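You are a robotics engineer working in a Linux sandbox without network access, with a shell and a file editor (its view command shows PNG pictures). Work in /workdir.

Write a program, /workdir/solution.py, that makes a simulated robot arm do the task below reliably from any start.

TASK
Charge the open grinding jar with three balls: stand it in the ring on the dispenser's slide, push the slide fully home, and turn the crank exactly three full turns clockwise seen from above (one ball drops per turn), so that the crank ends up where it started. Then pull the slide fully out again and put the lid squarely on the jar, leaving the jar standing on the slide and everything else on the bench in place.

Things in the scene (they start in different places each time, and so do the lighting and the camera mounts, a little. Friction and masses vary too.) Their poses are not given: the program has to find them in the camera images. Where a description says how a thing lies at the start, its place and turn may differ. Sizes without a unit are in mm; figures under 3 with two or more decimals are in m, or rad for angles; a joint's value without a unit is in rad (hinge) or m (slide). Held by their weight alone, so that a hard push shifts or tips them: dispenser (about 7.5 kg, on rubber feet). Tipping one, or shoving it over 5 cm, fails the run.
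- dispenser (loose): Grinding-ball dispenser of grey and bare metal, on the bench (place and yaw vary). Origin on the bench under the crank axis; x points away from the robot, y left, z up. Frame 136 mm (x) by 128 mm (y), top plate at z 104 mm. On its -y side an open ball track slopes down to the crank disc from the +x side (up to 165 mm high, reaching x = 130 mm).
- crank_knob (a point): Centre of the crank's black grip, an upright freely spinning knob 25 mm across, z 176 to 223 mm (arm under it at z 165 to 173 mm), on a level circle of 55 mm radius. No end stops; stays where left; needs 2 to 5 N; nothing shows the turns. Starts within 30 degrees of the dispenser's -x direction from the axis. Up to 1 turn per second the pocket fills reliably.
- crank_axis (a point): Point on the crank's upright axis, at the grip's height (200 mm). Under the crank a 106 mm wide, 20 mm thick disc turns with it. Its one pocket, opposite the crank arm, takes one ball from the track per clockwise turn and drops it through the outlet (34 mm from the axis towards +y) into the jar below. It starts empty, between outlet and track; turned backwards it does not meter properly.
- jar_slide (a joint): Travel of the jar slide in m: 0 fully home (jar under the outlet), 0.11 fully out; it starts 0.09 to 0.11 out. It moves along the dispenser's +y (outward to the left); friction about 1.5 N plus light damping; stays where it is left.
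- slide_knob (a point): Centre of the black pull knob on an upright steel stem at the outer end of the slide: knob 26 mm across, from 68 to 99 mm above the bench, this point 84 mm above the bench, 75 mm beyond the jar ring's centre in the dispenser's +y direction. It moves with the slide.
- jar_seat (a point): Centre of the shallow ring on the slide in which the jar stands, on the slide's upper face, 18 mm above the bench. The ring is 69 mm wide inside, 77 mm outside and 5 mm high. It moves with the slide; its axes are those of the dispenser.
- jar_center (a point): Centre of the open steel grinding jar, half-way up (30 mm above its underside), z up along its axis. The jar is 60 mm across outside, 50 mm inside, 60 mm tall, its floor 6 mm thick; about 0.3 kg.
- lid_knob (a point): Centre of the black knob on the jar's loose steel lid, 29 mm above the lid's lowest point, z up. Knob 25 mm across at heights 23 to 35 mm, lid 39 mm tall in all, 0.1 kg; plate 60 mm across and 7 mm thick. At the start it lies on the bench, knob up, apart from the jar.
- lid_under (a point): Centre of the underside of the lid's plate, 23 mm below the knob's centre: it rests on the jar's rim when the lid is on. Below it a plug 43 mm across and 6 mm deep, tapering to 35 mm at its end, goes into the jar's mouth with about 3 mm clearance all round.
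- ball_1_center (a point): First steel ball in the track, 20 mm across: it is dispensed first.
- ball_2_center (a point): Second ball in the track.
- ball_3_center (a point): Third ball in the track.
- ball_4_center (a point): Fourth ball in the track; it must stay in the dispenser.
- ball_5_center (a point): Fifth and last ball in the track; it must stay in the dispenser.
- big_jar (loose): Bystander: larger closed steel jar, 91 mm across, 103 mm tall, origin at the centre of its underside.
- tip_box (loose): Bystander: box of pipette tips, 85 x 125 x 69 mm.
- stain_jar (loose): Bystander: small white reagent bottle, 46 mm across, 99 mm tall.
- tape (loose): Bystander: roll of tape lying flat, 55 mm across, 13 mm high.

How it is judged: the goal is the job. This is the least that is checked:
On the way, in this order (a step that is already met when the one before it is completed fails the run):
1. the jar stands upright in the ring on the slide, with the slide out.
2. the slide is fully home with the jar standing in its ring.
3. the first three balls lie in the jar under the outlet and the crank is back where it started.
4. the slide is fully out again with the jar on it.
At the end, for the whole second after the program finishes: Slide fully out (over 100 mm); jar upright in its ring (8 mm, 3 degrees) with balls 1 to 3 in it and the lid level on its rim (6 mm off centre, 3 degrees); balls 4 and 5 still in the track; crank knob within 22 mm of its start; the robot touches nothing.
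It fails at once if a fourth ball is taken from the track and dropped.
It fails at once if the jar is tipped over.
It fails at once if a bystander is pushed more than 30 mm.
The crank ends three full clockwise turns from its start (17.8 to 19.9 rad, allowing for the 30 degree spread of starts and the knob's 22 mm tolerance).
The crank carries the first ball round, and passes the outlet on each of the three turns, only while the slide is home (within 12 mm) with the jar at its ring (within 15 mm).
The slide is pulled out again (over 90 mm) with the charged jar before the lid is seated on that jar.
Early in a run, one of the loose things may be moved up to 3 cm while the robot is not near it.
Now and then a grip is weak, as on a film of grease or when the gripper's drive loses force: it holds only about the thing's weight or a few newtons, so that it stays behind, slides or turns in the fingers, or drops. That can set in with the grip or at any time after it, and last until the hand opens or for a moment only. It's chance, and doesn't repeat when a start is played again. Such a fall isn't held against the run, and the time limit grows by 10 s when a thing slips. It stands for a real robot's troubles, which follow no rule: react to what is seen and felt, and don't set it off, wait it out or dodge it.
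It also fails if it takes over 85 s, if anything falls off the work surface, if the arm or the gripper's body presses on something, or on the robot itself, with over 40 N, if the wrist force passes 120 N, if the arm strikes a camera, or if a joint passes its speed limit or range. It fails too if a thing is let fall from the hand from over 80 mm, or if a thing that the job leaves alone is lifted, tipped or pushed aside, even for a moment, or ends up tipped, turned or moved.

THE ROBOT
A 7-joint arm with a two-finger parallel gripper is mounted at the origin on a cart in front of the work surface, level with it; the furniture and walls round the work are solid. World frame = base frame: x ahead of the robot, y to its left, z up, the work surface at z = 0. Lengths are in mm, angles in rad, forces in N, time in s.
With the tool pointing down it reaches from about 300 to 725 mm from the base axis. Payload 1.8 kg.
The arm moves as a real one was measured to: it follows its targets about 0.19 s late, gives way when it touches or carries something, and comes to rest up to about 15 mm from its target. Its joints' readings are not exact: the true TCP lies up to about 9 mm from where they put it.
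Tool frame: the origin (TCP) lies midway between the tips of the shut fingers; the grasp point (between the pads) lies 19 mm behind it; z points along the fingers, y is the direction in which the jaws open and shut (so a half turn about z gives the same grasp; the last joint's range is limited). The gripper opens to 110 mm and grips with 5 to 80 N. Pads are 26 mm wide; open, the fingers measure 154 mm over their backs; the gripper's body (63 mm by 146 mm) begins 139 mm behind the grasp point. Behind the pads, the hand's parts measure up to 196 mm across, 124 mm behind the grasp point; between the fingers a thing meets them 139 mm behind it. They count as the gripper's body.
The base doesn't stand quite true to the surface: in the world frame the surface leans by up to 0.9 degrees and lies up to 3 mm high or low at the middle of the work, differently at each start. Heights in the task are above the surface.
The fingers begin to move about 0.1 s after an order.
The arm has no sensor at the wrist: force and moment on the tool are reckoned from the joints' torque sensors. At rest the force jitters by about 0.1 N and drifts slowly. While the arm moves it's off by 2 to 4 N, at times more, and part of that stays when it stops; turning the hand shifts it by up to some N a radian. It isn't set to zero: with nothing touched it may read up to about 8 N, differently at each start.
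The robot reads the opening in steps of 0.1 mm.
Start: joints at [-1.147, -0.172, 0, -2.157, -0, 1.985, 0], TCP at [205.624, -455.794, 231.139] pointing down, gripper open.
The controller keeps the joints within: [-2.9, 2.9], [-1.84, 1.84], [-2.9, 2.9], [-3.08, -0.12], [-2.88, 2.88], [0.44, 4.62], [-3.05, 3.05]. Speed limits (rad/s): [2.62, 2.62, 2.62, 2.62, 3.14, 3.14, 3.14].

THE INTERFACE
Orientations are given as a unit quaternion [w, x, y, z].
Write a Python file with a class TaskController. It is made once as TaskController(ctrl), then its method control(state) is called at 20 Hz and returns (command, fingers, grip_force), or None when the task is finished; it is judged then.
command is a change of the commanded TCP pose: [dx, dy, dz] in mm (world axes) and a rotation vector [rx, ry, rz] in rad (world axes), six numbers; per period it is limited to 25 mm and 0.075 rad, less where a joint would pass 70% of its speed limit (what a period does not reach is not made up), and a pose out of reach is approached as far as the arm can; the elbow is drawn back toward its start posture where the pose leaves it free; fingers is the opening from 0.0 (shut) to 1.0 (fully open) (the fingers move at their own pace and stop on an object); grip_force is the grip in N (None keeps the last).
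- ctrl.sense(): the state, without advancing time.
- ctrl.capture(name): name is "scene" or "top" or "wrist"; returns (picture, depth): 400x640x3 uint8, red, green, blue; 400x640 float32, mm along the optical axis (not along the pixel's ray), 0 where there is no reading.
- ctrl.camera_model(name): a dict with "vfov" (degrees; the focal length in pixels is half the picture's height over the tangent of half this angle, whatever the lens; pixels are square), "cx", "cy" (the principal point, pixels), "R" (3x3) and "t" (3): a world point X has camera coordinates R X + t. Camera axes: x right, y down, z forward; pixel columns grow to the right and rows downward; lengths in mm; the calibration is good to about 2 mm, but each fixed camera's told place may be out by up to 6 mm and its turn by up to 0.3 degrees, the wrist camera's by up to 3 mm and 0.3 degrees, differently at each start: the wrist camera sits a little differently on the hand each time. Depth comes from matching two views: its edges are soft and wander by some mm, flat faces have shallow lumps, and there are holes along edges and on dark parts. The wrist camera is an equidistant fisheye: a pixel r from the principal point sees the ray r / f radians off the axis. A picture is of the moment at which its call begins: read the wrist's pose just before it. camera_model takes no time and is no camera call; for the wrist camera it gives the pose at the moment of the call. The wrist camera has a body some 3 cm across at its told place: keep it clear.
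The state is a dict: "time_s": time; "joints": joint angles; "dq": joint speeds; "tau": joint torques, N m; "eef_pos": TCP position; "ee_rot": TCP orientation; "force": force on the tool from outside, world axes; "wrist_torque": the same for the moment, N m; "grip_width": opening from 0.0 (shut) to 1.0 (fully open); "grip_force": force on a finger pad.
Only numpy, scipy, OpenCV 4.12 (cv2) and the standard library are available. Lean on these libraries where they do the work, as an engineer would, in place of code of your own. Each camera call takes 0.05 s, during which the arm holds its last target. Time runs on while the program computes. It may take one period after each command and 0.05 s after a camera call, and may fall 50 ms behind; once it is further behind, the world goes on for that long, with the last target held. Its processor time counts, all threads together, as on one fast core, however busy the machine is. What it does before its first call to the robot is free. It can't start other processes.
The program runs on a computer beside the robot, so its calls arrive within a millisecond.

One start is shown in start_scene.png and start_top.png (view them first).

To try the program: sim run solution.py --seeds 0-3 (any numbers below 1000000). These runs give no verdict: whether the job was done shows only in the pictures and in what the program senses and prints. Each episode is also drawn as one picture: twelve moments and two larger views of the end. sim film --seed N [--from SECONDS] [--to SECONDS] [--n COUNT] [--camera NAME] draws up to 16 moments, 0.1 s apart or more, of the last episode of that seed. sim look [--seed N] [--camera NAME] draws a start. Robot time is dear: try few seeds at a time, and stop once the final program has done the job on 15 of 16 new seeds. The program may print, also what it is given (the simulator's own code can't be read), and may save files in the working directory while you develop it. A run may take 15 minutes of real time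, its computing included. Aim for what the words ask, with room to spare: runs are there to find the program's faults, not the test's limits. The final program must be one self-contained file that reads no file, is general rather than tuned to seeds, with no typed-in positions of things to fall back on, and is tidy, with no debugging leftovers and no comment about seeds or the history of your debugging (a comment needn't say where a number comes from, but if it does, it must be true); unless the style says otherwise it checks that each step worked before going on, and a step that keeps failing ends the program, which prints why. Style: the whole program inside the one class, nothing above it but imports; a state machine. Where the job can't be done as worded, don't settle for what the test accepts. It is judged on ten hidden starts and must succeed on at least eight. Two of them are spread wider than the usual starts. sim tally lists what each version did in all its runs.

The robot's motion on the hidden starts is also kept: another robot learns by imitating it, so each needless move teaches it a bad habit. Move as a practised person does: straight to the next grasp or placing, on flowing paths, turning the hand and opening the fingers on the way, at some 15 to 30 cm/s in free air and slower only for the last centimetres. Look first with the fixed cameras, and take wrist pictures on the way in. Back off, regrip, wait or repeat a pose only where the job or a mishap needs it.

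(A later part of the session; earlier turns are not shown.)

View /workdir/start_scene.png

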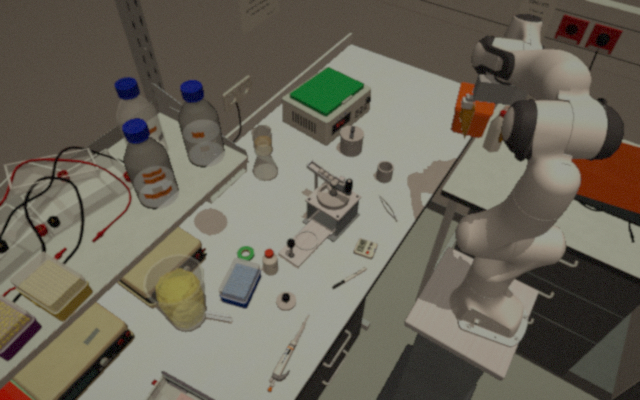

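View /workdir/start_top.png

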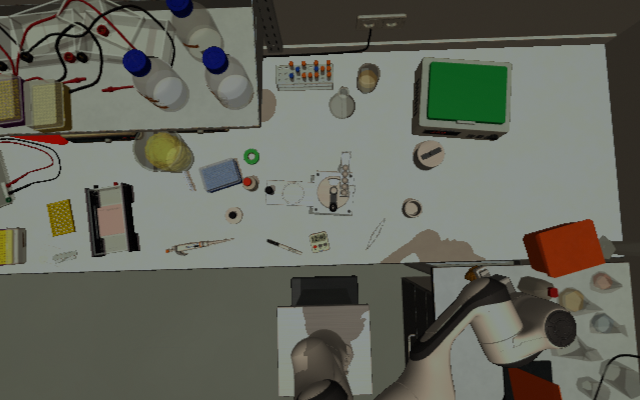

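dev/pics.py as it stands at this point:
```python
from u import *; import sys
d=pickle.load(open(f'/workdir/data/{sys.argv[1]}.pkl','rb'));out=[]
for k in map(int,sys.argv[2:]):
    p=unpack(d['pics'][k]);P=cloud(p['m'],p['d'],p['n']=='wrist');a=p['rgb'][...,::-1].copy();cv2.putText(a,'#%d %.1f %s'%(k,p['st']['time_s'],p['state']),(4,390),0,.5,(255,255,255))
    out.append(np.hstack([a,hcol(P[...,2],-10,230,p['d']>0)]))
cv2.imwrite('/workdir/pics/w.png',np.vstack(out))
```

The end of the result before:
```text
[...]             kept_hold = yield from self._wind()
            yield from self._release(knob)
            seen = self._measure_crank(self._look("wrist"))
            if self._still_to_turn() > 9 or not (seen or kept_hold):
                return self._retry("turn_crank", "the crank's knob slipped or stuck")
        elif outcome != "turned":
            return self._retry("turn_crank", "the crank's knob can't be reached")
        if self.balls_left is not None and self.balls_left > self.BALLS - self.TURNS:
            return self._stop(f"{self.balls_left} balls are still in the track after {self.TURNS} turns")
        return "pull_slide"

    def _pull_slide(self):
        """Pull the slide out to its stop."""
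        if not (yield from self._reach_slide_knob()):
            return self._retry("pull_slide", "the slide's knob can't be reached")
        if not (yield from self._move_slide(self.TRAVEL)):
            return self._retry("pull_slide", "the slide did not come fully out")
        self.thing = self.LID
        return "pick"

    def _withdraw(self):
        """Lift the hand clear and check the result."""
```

```bash
cd /workdir && sim run solution.py --seeds 100-103
```

```text
seed 100: ran (36.35 s, 0.35 s of it while the program computed)
  peaks (forces smoothed over 0.04 s; joint_speed as a share of its limit): {'wrist_N': 8.41, 'joint_speed': 0.39}
  printed:
    Done: the jar is charged and closed.
seed 101: ran (31.63 s, 0.33 s of it while the program computed)
  peaks (forces smoothed over 0.04 s; joint_speed as a share of its limit): {'wrist_N': 10.75, 'joint_speed': 0.33}
  printed:
    Done: the jar is charged and closed.
seed 102: ran (34.21 s, 0.36 s of it while the program computed)
  peaks (forces smoothed over 0.04 s; joint_speed as a share of its limit): {'wrist_N': 9.38, 'joint_speed': 0.35}
  printed:
    Done: the jar is charged and closed.
seed 103: ran (33.12 s, 0.38 s of it while the program computed)
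  peaks (forces smoothed over 0.04 s; joint_speed as a share of its limit): {'wrist_N': 8.58, 'joint_speed': 0.31}
  printed:
    Done: the jar is charged and closed.
seed 100 drawn, picture: /workdir/pics/film_67_100.png
seed 101 drawn, picture: /workdir/pics/film_67_101.png
seed 102 drawn, picture: /workdir/pics/film_67_102.png
seed 103 drawn, picture: /workdir/pics/film_67_103.png
4 run
```

View /workdir/pics/film_67_100.png

```bash
cd /workdir && sim film --seed 100 --from 25 --to 36.3 --n 12 --camera wrist
```

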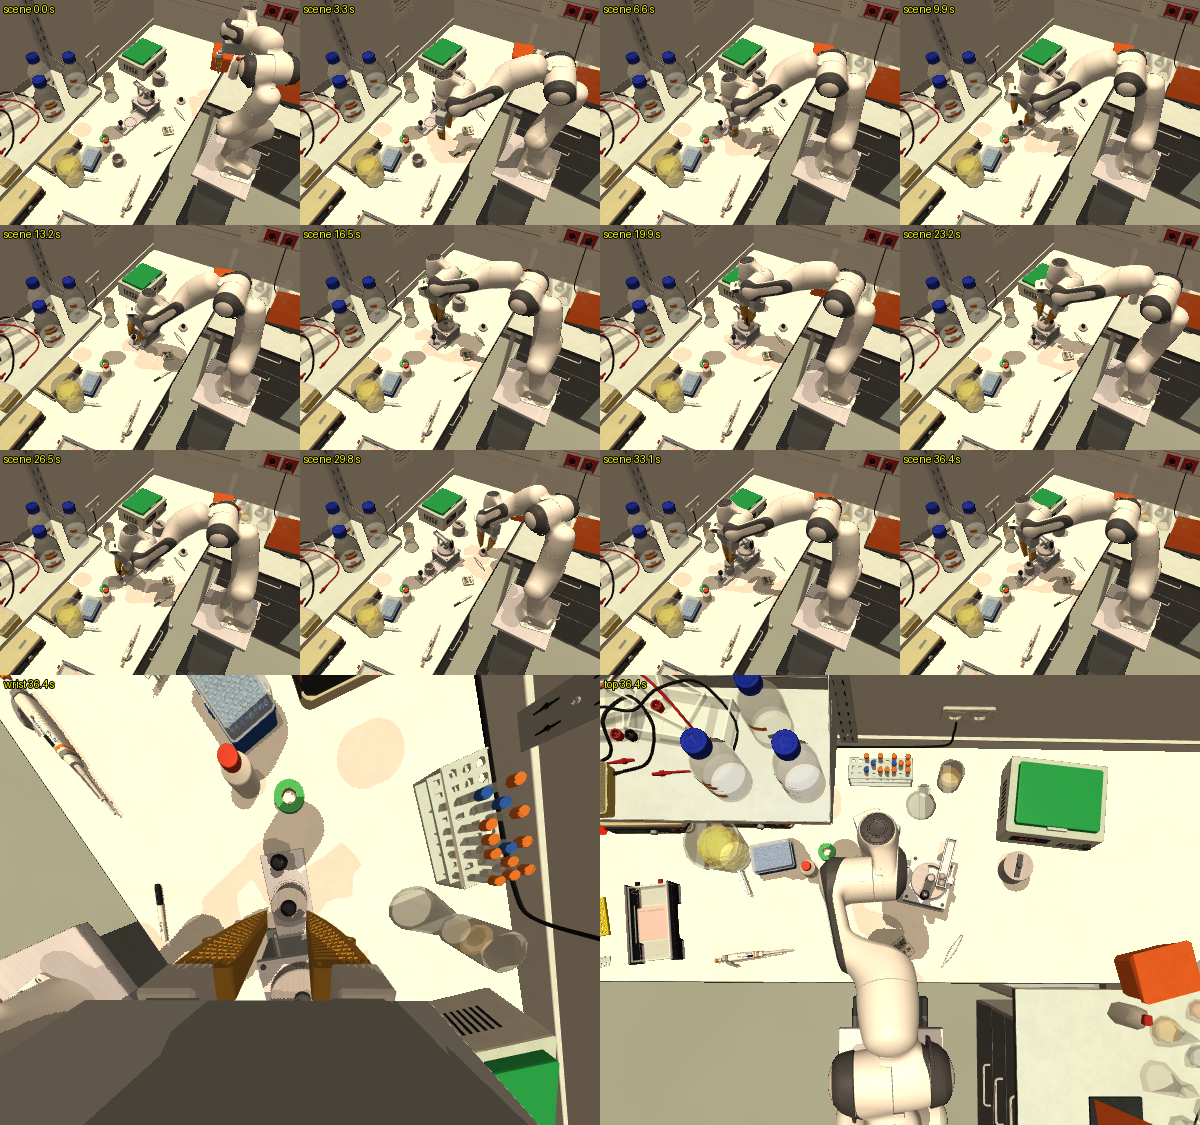

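```text
picture: /workdir/pics/part_5_100.png
```

View /workdir/pics/part_5_100.png

```bash
cd /workdir && sim run solution.py --seeds 104-107
```

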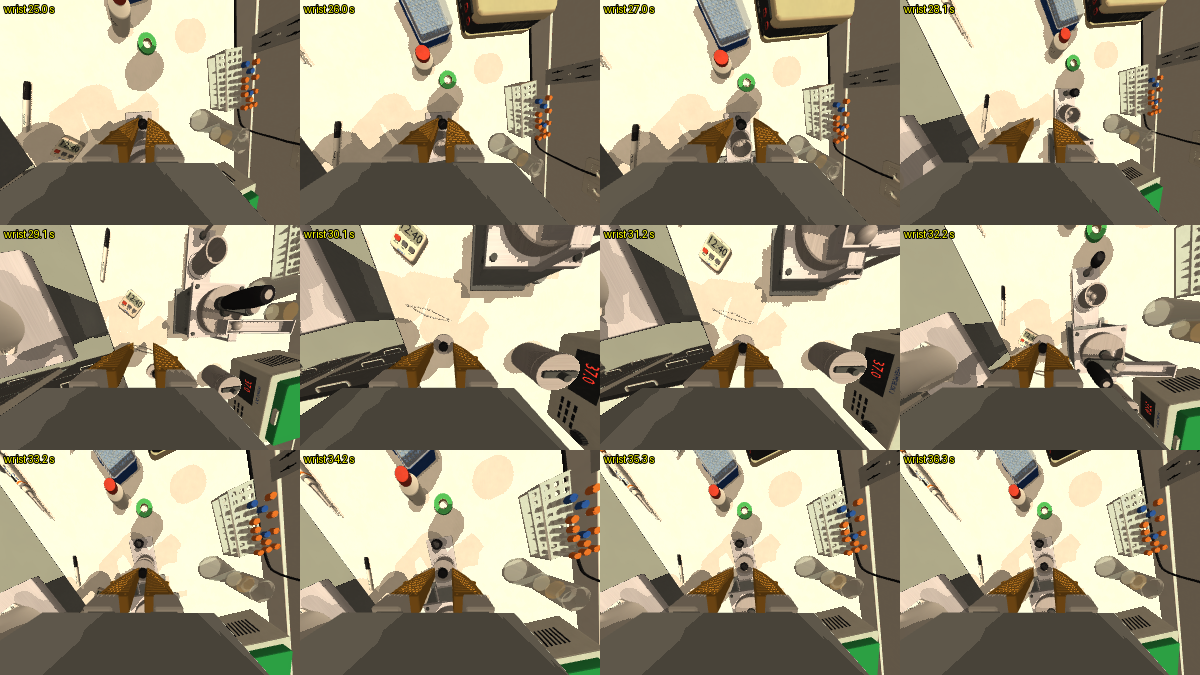

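```text
seed 104: ran (35.7 s, 0.55 s of it while the program computed)
  peaks (forces smoothed over 0.04 s; joint_speed as a share of its limit): {'wrist_N': 6.72, 'joint_speed': 0.29}
  printed:
    7.2 s: the grip on the jar is weak; trying again
    Done: the jar is charged and closed.
seed 105: ran (34.58 s, 0.38 s of it while the program computed)
  peaks (forces smoothed over 0.04 s; joint_speed as a share of its limit): {'wrist_N': 8.57, 'joint_speed': 0.36}
  printed:
    Done: the jar is charged and closed.
seed 106: ran (31.65 s, 0.4 s of it while the program computed)
  peaks (forces smoothed over 0.04 s; joint_speed as a share of its limit): {'wrist_N': 9.87, 'joint_speed': 0.31}
  printed:
    Done: the jar is charged and closed.
seed 107: ran (32.52 s, 0.38 s of it while the program computed)
  peaks (forces smoothed over 0.04 s; joint_speed as a share of its limit): {'wrist_N': 8.74, 'joint_speed': 0.33}
  printed:
    Done: the jar is charged and closed.
seed 104 drawn, picture: /workdir/pics/film_71_104.png
seed 105 drawn, picture: /workdir/pics/film_71_105.png
seed 106 drawn, picture: /workdir/pics/film_71_106.png
seed 107 drawn, picture: /workdir/pics/film_71_107.png
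4 run
```

```bash
cd /workdir && sim film --seed 100 --from 27.7 --to 27.8 --n 1 --camera wrist; python3 -c "
import cv2,glob,os
f=max(glob.glob('pics/part_*_100.png'),key=os.path.getmtime);print(f,cv2.imread(f).shape)"; sim run solution.py --seeds 108-111
```

```text
picture: /workdir/pics/part_6_100.png
pics/part_6_100.png (450, 1200, 3)
seed 108: ran (36.07 s, 0.37 s of it while the program computed)
  peaks (forces smoothed over 0.04 s; joint_speed as a share of its limit): {'wrist_N': 11.01, 'joint_speed': 0.48}
  printed:
    Done: the jar is charged and closed.
seed 109: ran (39.23 s, 0.38 s of it while the program computed)
  peaks (forces smoothed over 0.04 s; joint_speed as a share of its limit): {'wrist_N': 9.69, 'joint_speed': 0.61}
  printed:
    Done: the jar is charged and closed.
seed 110: ran (32.67 s, 0.38 s of it while the program computed)
  peaks (forces smoothed over 0.04 s; joint_speed as a share of its limit): {'wrist_N': 10.94, 'joint_speed': 0.36}
  printed:
    Done: the jar is charged and closed.
seed 111: ran (31.91 s, 0.36 s of it while the program computed)
  peaks (forces smoothed over 0.04 s; joint_speed as a share of its limit): {'wrist_N': 8.83, 'joint_speed': 0.37}
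  printed:
    Done: the jar is charged and closed.
seed 108 drawn, picture: /workdir/pics/film_75_108.png
seed 109 drawn, picture: /workdir/pics/film_75_109.png
seed 110 drawn, picture: /workdir/pics/film_75_110.png
seed 111 drawn, picture: /workdir/pics/film_75_111.png
4 run
```

```bash
cd /workdir && sim run solution.py --seeds 112-115 | tee /tmp/last.txt; sim tally | tail -12
```

View /workdir/pics/part_6_100.png

```text
seed 112: ran (34.68 s, 0.38 s of it while the program computed)
  peaks (forces smoothed over 0.04 s; joint_speed as a share of its limit): {'wrist_N': 7.3, 'joint_speed': 0.39}
  printed:
    Done: the jar is charged and closed.
seed 113: ran (32.45 s, 0.35 s of it while the program computed)
  peaks (forces smoothed over 0.04 s; joint_speed as a share of its limit): {'wrist_N': 10.32, 'joint_speed': 0.35}
  printed:
    Done: the jar is charged and closed.
seed 114: ran (34.56 s, 0.41 s of it while the program computed)
  peaks (forces smoothed over 0.04 s; joint_speed as a share of its limit): {'wrist_N': 8.52, 'joint_speed': 0.3}
  printed:
    Done: the jar is charged and closed.
seed 115: ran (35.45 s, 0.5 s of it while the program computed)
  peaks (forces smoothed over 0.04 s; joint_speed as a share of its limit): {'wrist_N': 8.29, 'joint_speed': 0.38}
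  printed:
    Done: the jar is charged and closed.
seed 112 drawn, picture: /workdir/pics/film_79_112.png
seed 113 drawn, picture: /workdir/pics/film_79_113.png
seed 114 drawn, picture: /workdir/pics/film_79_114.png
seed 115 drawn, picture: /workdir/pics/film_79_115.png
4 run
version 8, dev/try.py: 4 runs, on seeds 1,23,28,88; peak wrist force 32 N, highest fall 85 mm, largest shift of a thing to be left alone 0 mm
version 9, dev/try.py: 3 runs, on seeds 15,24,88; peak wrist force 42 N, highest fall 72 mm, largest shift of a thing to be left alone 0 mm
version 10, dev/try.py: 1 runs, on seeds 88; peak wrist force 8 N, highest fall 62 mm, largest shift of a thing to be left alone 0 mm
version 11, dev/try.py: 1 runs, on seeds 19; peak wrist force 9 N, highest fall 69 mm, largest shift of a thing to be left alone 0 mm
version 12, dev/try.py: 1 runs, on seeds 19; peak wrist force 10 N, highest fall 0 mm, largest shift of a thing to be left alone 0 mm
version 13, dev/try.py: 1 runs, on seeds 19; peak wrist force 9 N, highest fall 79 mm, largest shift of a thing to be left alone 0 mm
version 14, dev/try.py: 1 runs, on seeds 4; peak wrist force 8 N, highest fall 68 mm, largest shift of a thing to be left alone 0 mm
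version 15, dev/try.py: 1 runs, on seeds 5; peak wrist force 5 N, highest fall 95 mm, largest shift of a thing to be left alone 0 mm
version 16, dev/try.py: 1 runs, on seeds 2; peak wrist force 9 N, highest fall 70 mm, largest shift of a thing to be left alone 0 mm
version 17, dev/try.py: 3 runs, on seeds 24,85,95; peak wrist force 23 N, highest fall 80 mm, largest shift of a thing to be left alone 0 mm
version 18, dev/try.py: 3 runs, on seeds 26,88,95; peak wrist force 10 N, highest fall 81 mm, largest shift of a thing to be left alone 0 mm
version 19, solution.py as it stands: 16 runs, on seeds 100-115; peak wrist force 11 N, highest fall 82 mm, largest shift of a thing to be left alone 0 mm
```

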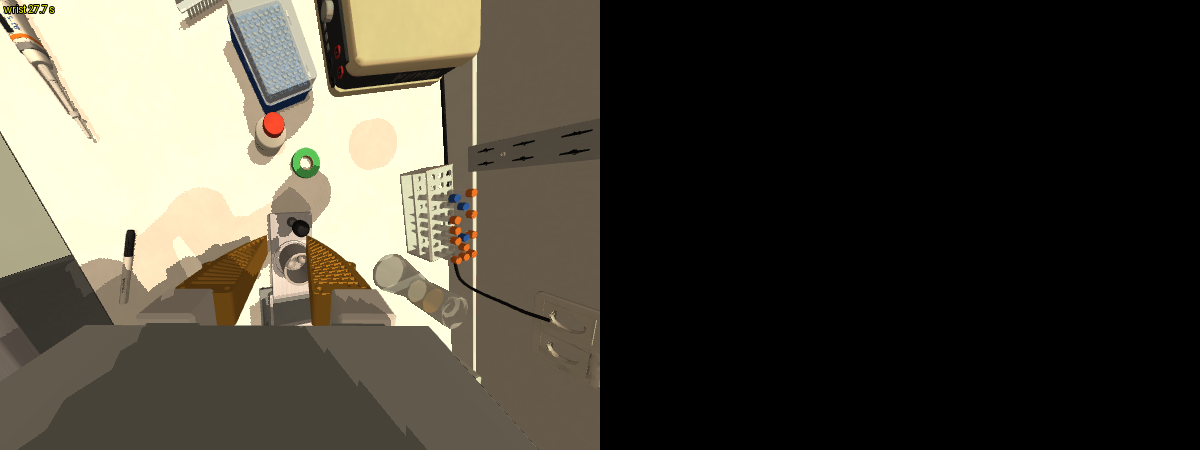

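```bash
cd /workdir && cat > dev/ends.py <<'EOF'
import cv2,glob,os,numpy as np
t=[]
for s in range(100,116):
    im=cv2.imread(max(glob.glob(f'pics/film_*_{s}.png'),key=os.path.getmtime))[675:]
    a=cv2.resize(im[150:290,220:360],(330,330),interpolation=cv2.INTER_CUBIC);b=cv2.resize(im[135:275,860:1000],(330,330),interpolation=cv2.INTER_CUBIC)
    x=np.hstack([a,b]);cv2.putText(x,str(s),(4,22),0,.8,(0,0,255),2);t.append(x)
cv2.imwrite('pics/w.png',np.vstack([np.hstack(t[i:i+4]) for i in range(0,16,4)]))
EOF
python3 dev/ends.py; time sim film --seed 101 --from 23.5 --to 25.3 --n 4 --camera wrist; python3 -c "
import cv2,glob,os
f=max(glob.glob('pics/part_*_101.png'),key=os.path.getmtime);print(f,cv2.imread(f).shape)"
```

View /workdir/pics/w.png

```text
picture: /workdir/pics/part_7_101.png
pics/part_7_101.png (900, 1200, 3)

real	0m2.582s
user	0m0.024s
sys	0m0.000s
```

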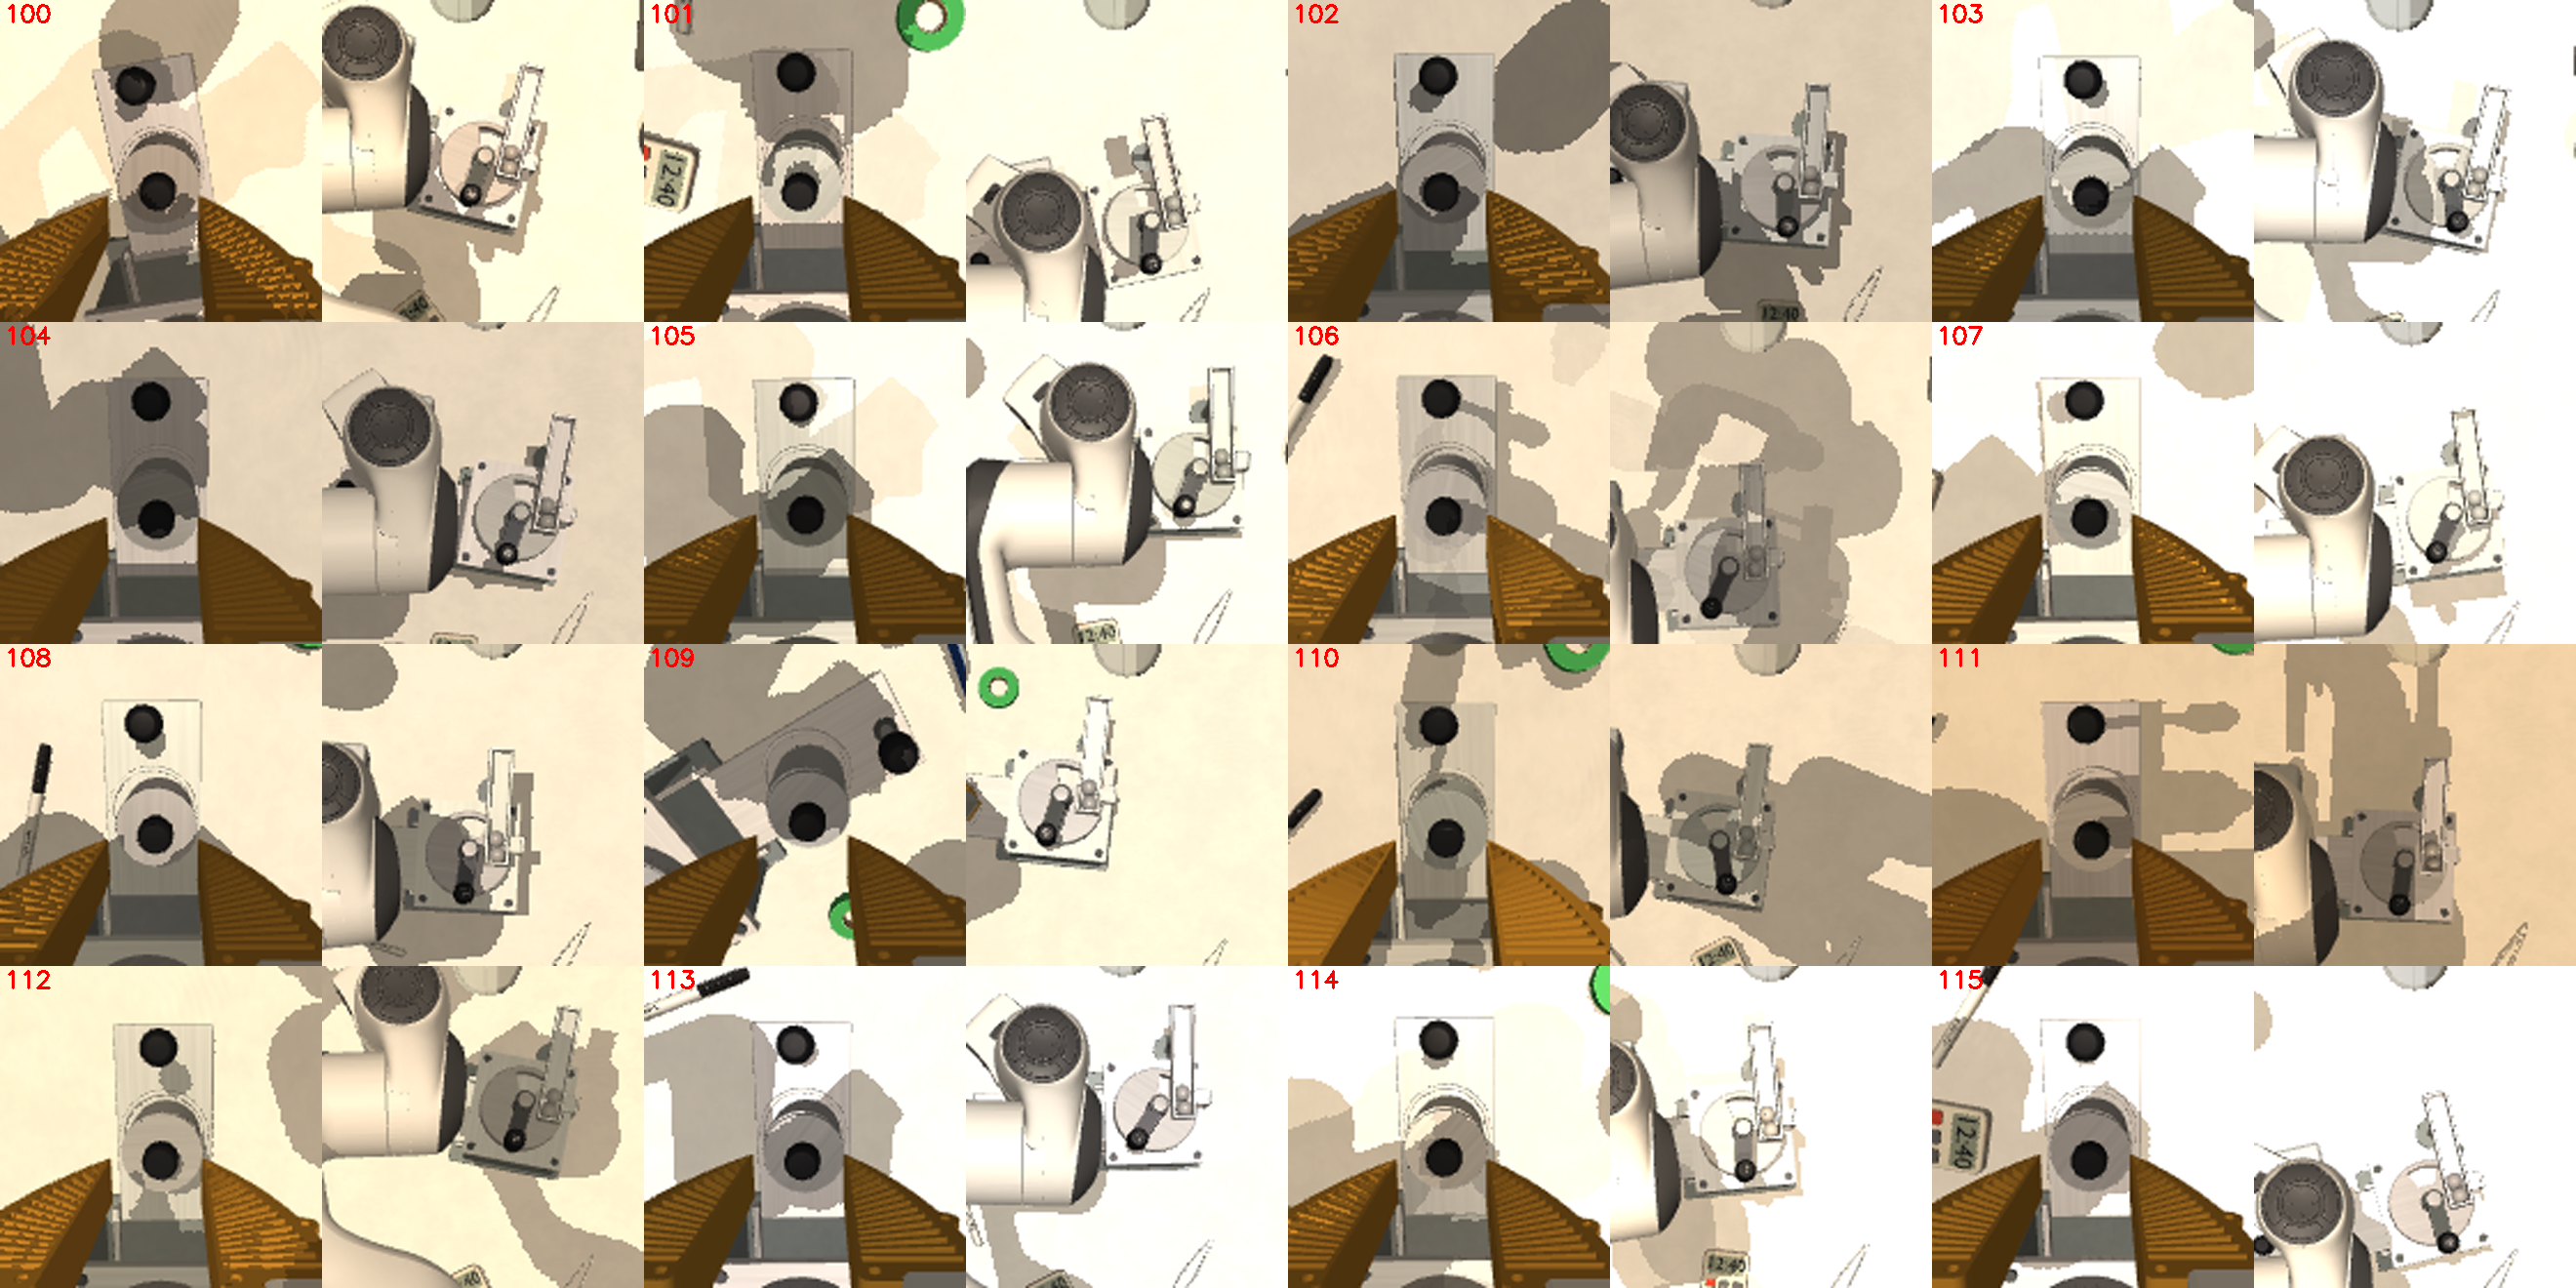

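```bash
cd /workdir && cat > dev/balls.py <<'EOF'
import cv2,subprocess,numpy as np
T=dict(zip(range(100,116),[36.35,31.63,34.21,33.12,35.7,34.58,31.65,32.52,36.07,39.23,32.67,31.91,34.68,32.45,34.56,35.45]))
t=[]
for s,e in T.items():
    o=subprocess.run(f'sim film --seed {s} --from {e-3.95:.2f} --to {e-3.7:.2f} --n 2 --camera wrist',shell=True,capture_output=True,text=True).stdout
    im=cv2.imread(o.split()[-1])
    x=np.hstack([cv2.resize(im[140:300,k+220:k+400],(330,293),interpolation=cv2.INTER_CUBIC) for k in (0,600)]);cv2.putText(x,str(s),(4,22),0,.8,(0,0,255),2);t.append(x)
cv2.imwrite('pics/w.png',np.vstack([np.hstack(t[i:i+4]) for i in range(0,16,4)]))
EOF
python3 dev/balls.py; grep -niE 'seed|dbg|debug|open\(|pickle' solution.py; sim tally | tail -1
```

View /workdir/pics/w.png

```text
version 19, solution.py as it stands: 16 runs, on seeds 100-115; peak wrist force 11 N, highest fall 82 mm, largest shift of a thing to be left alone 0 mm
```

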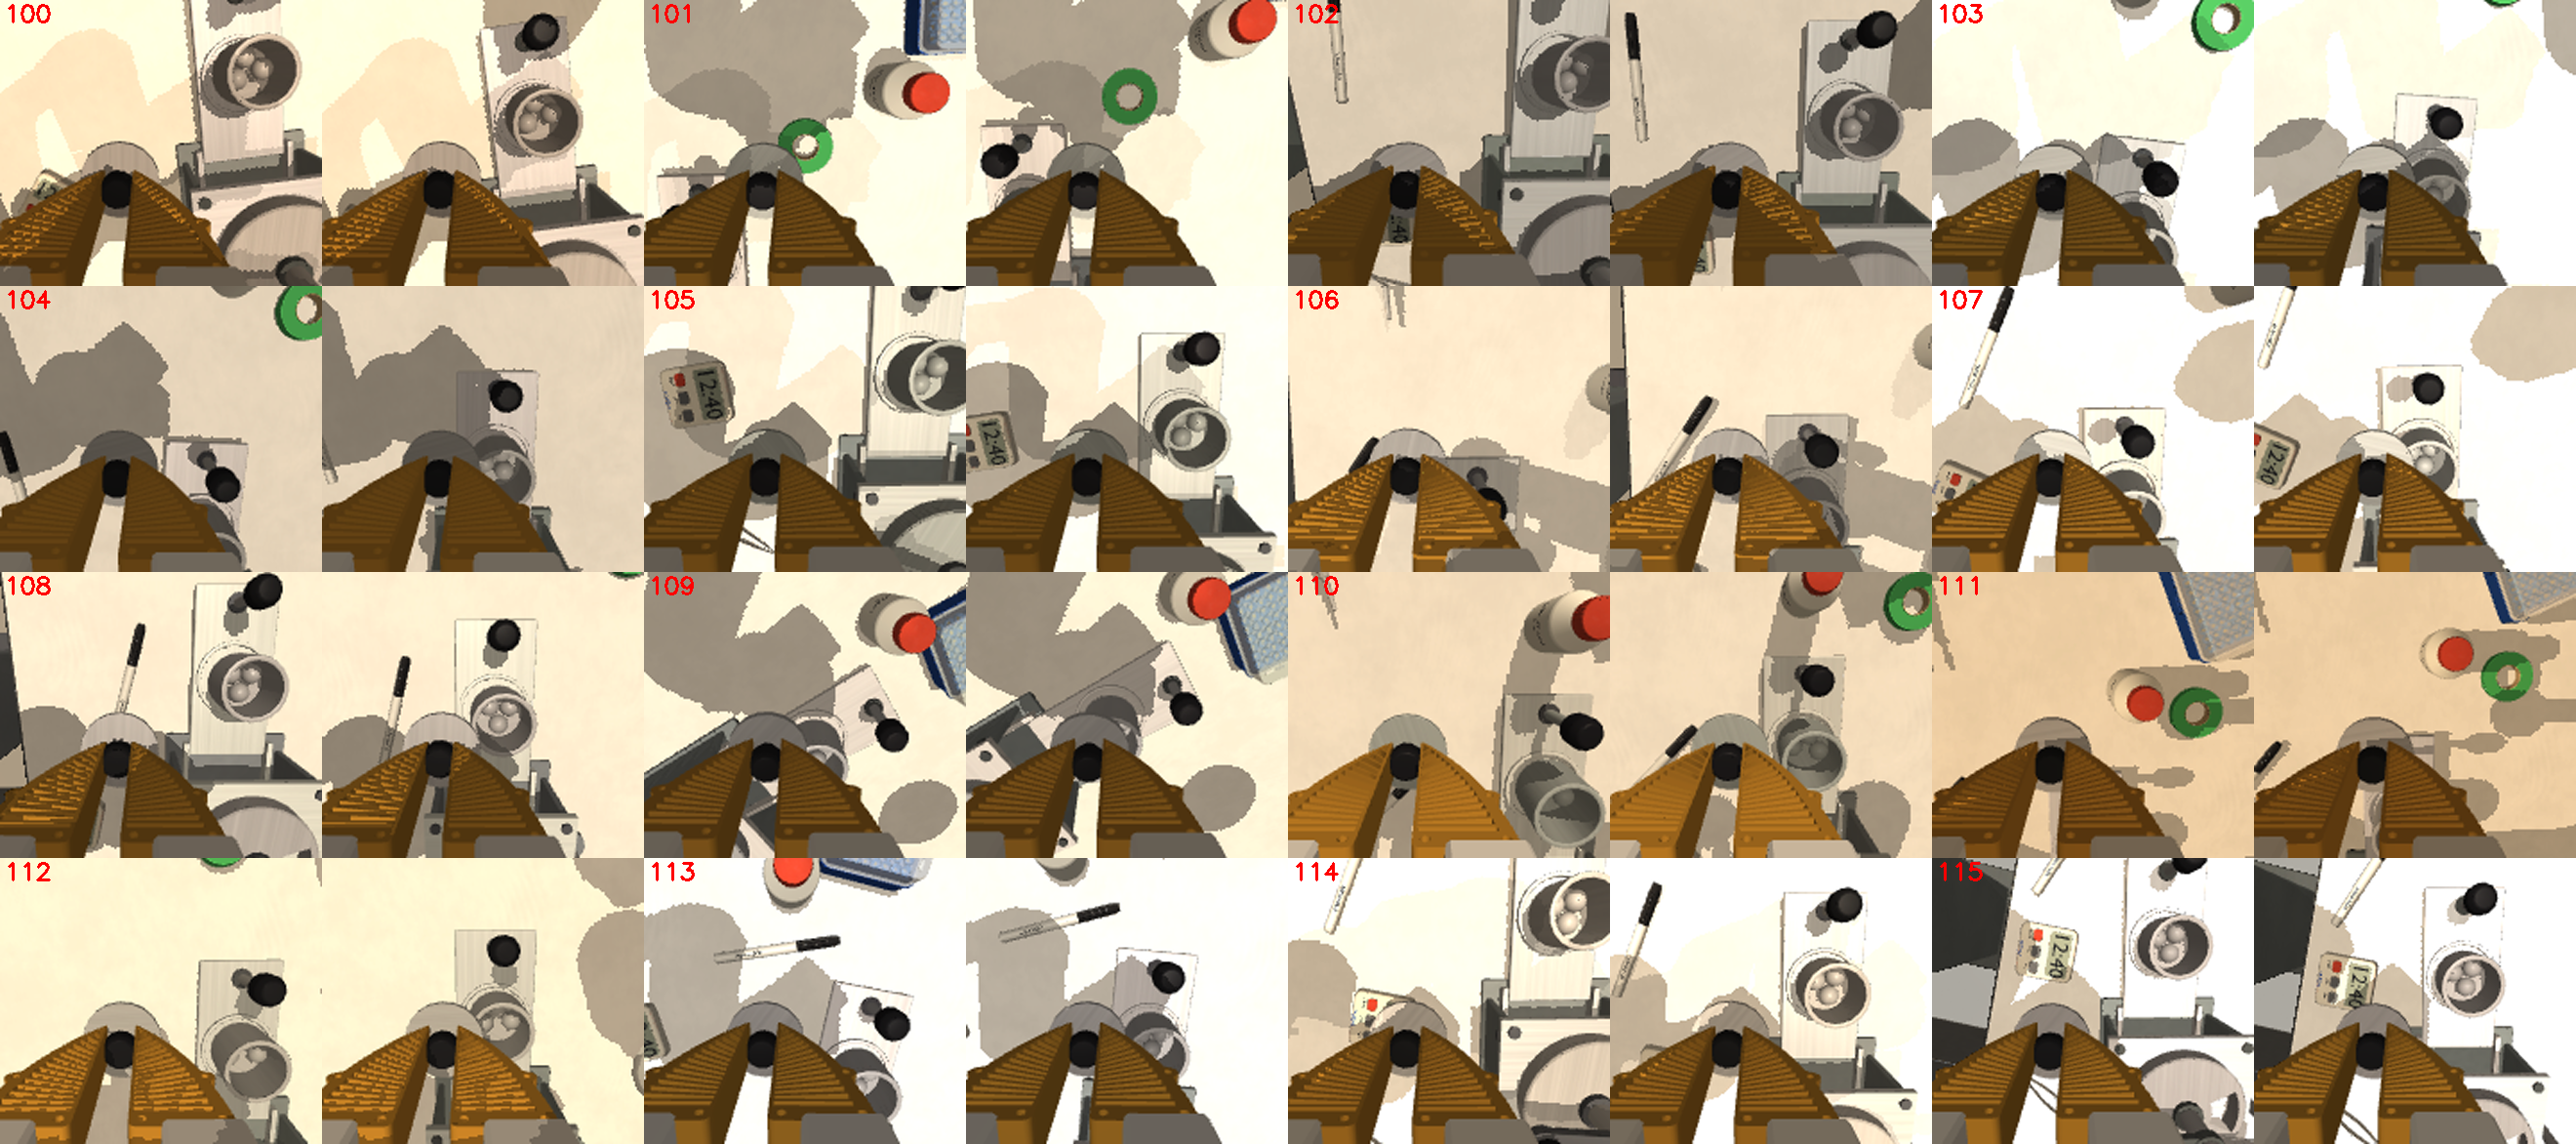

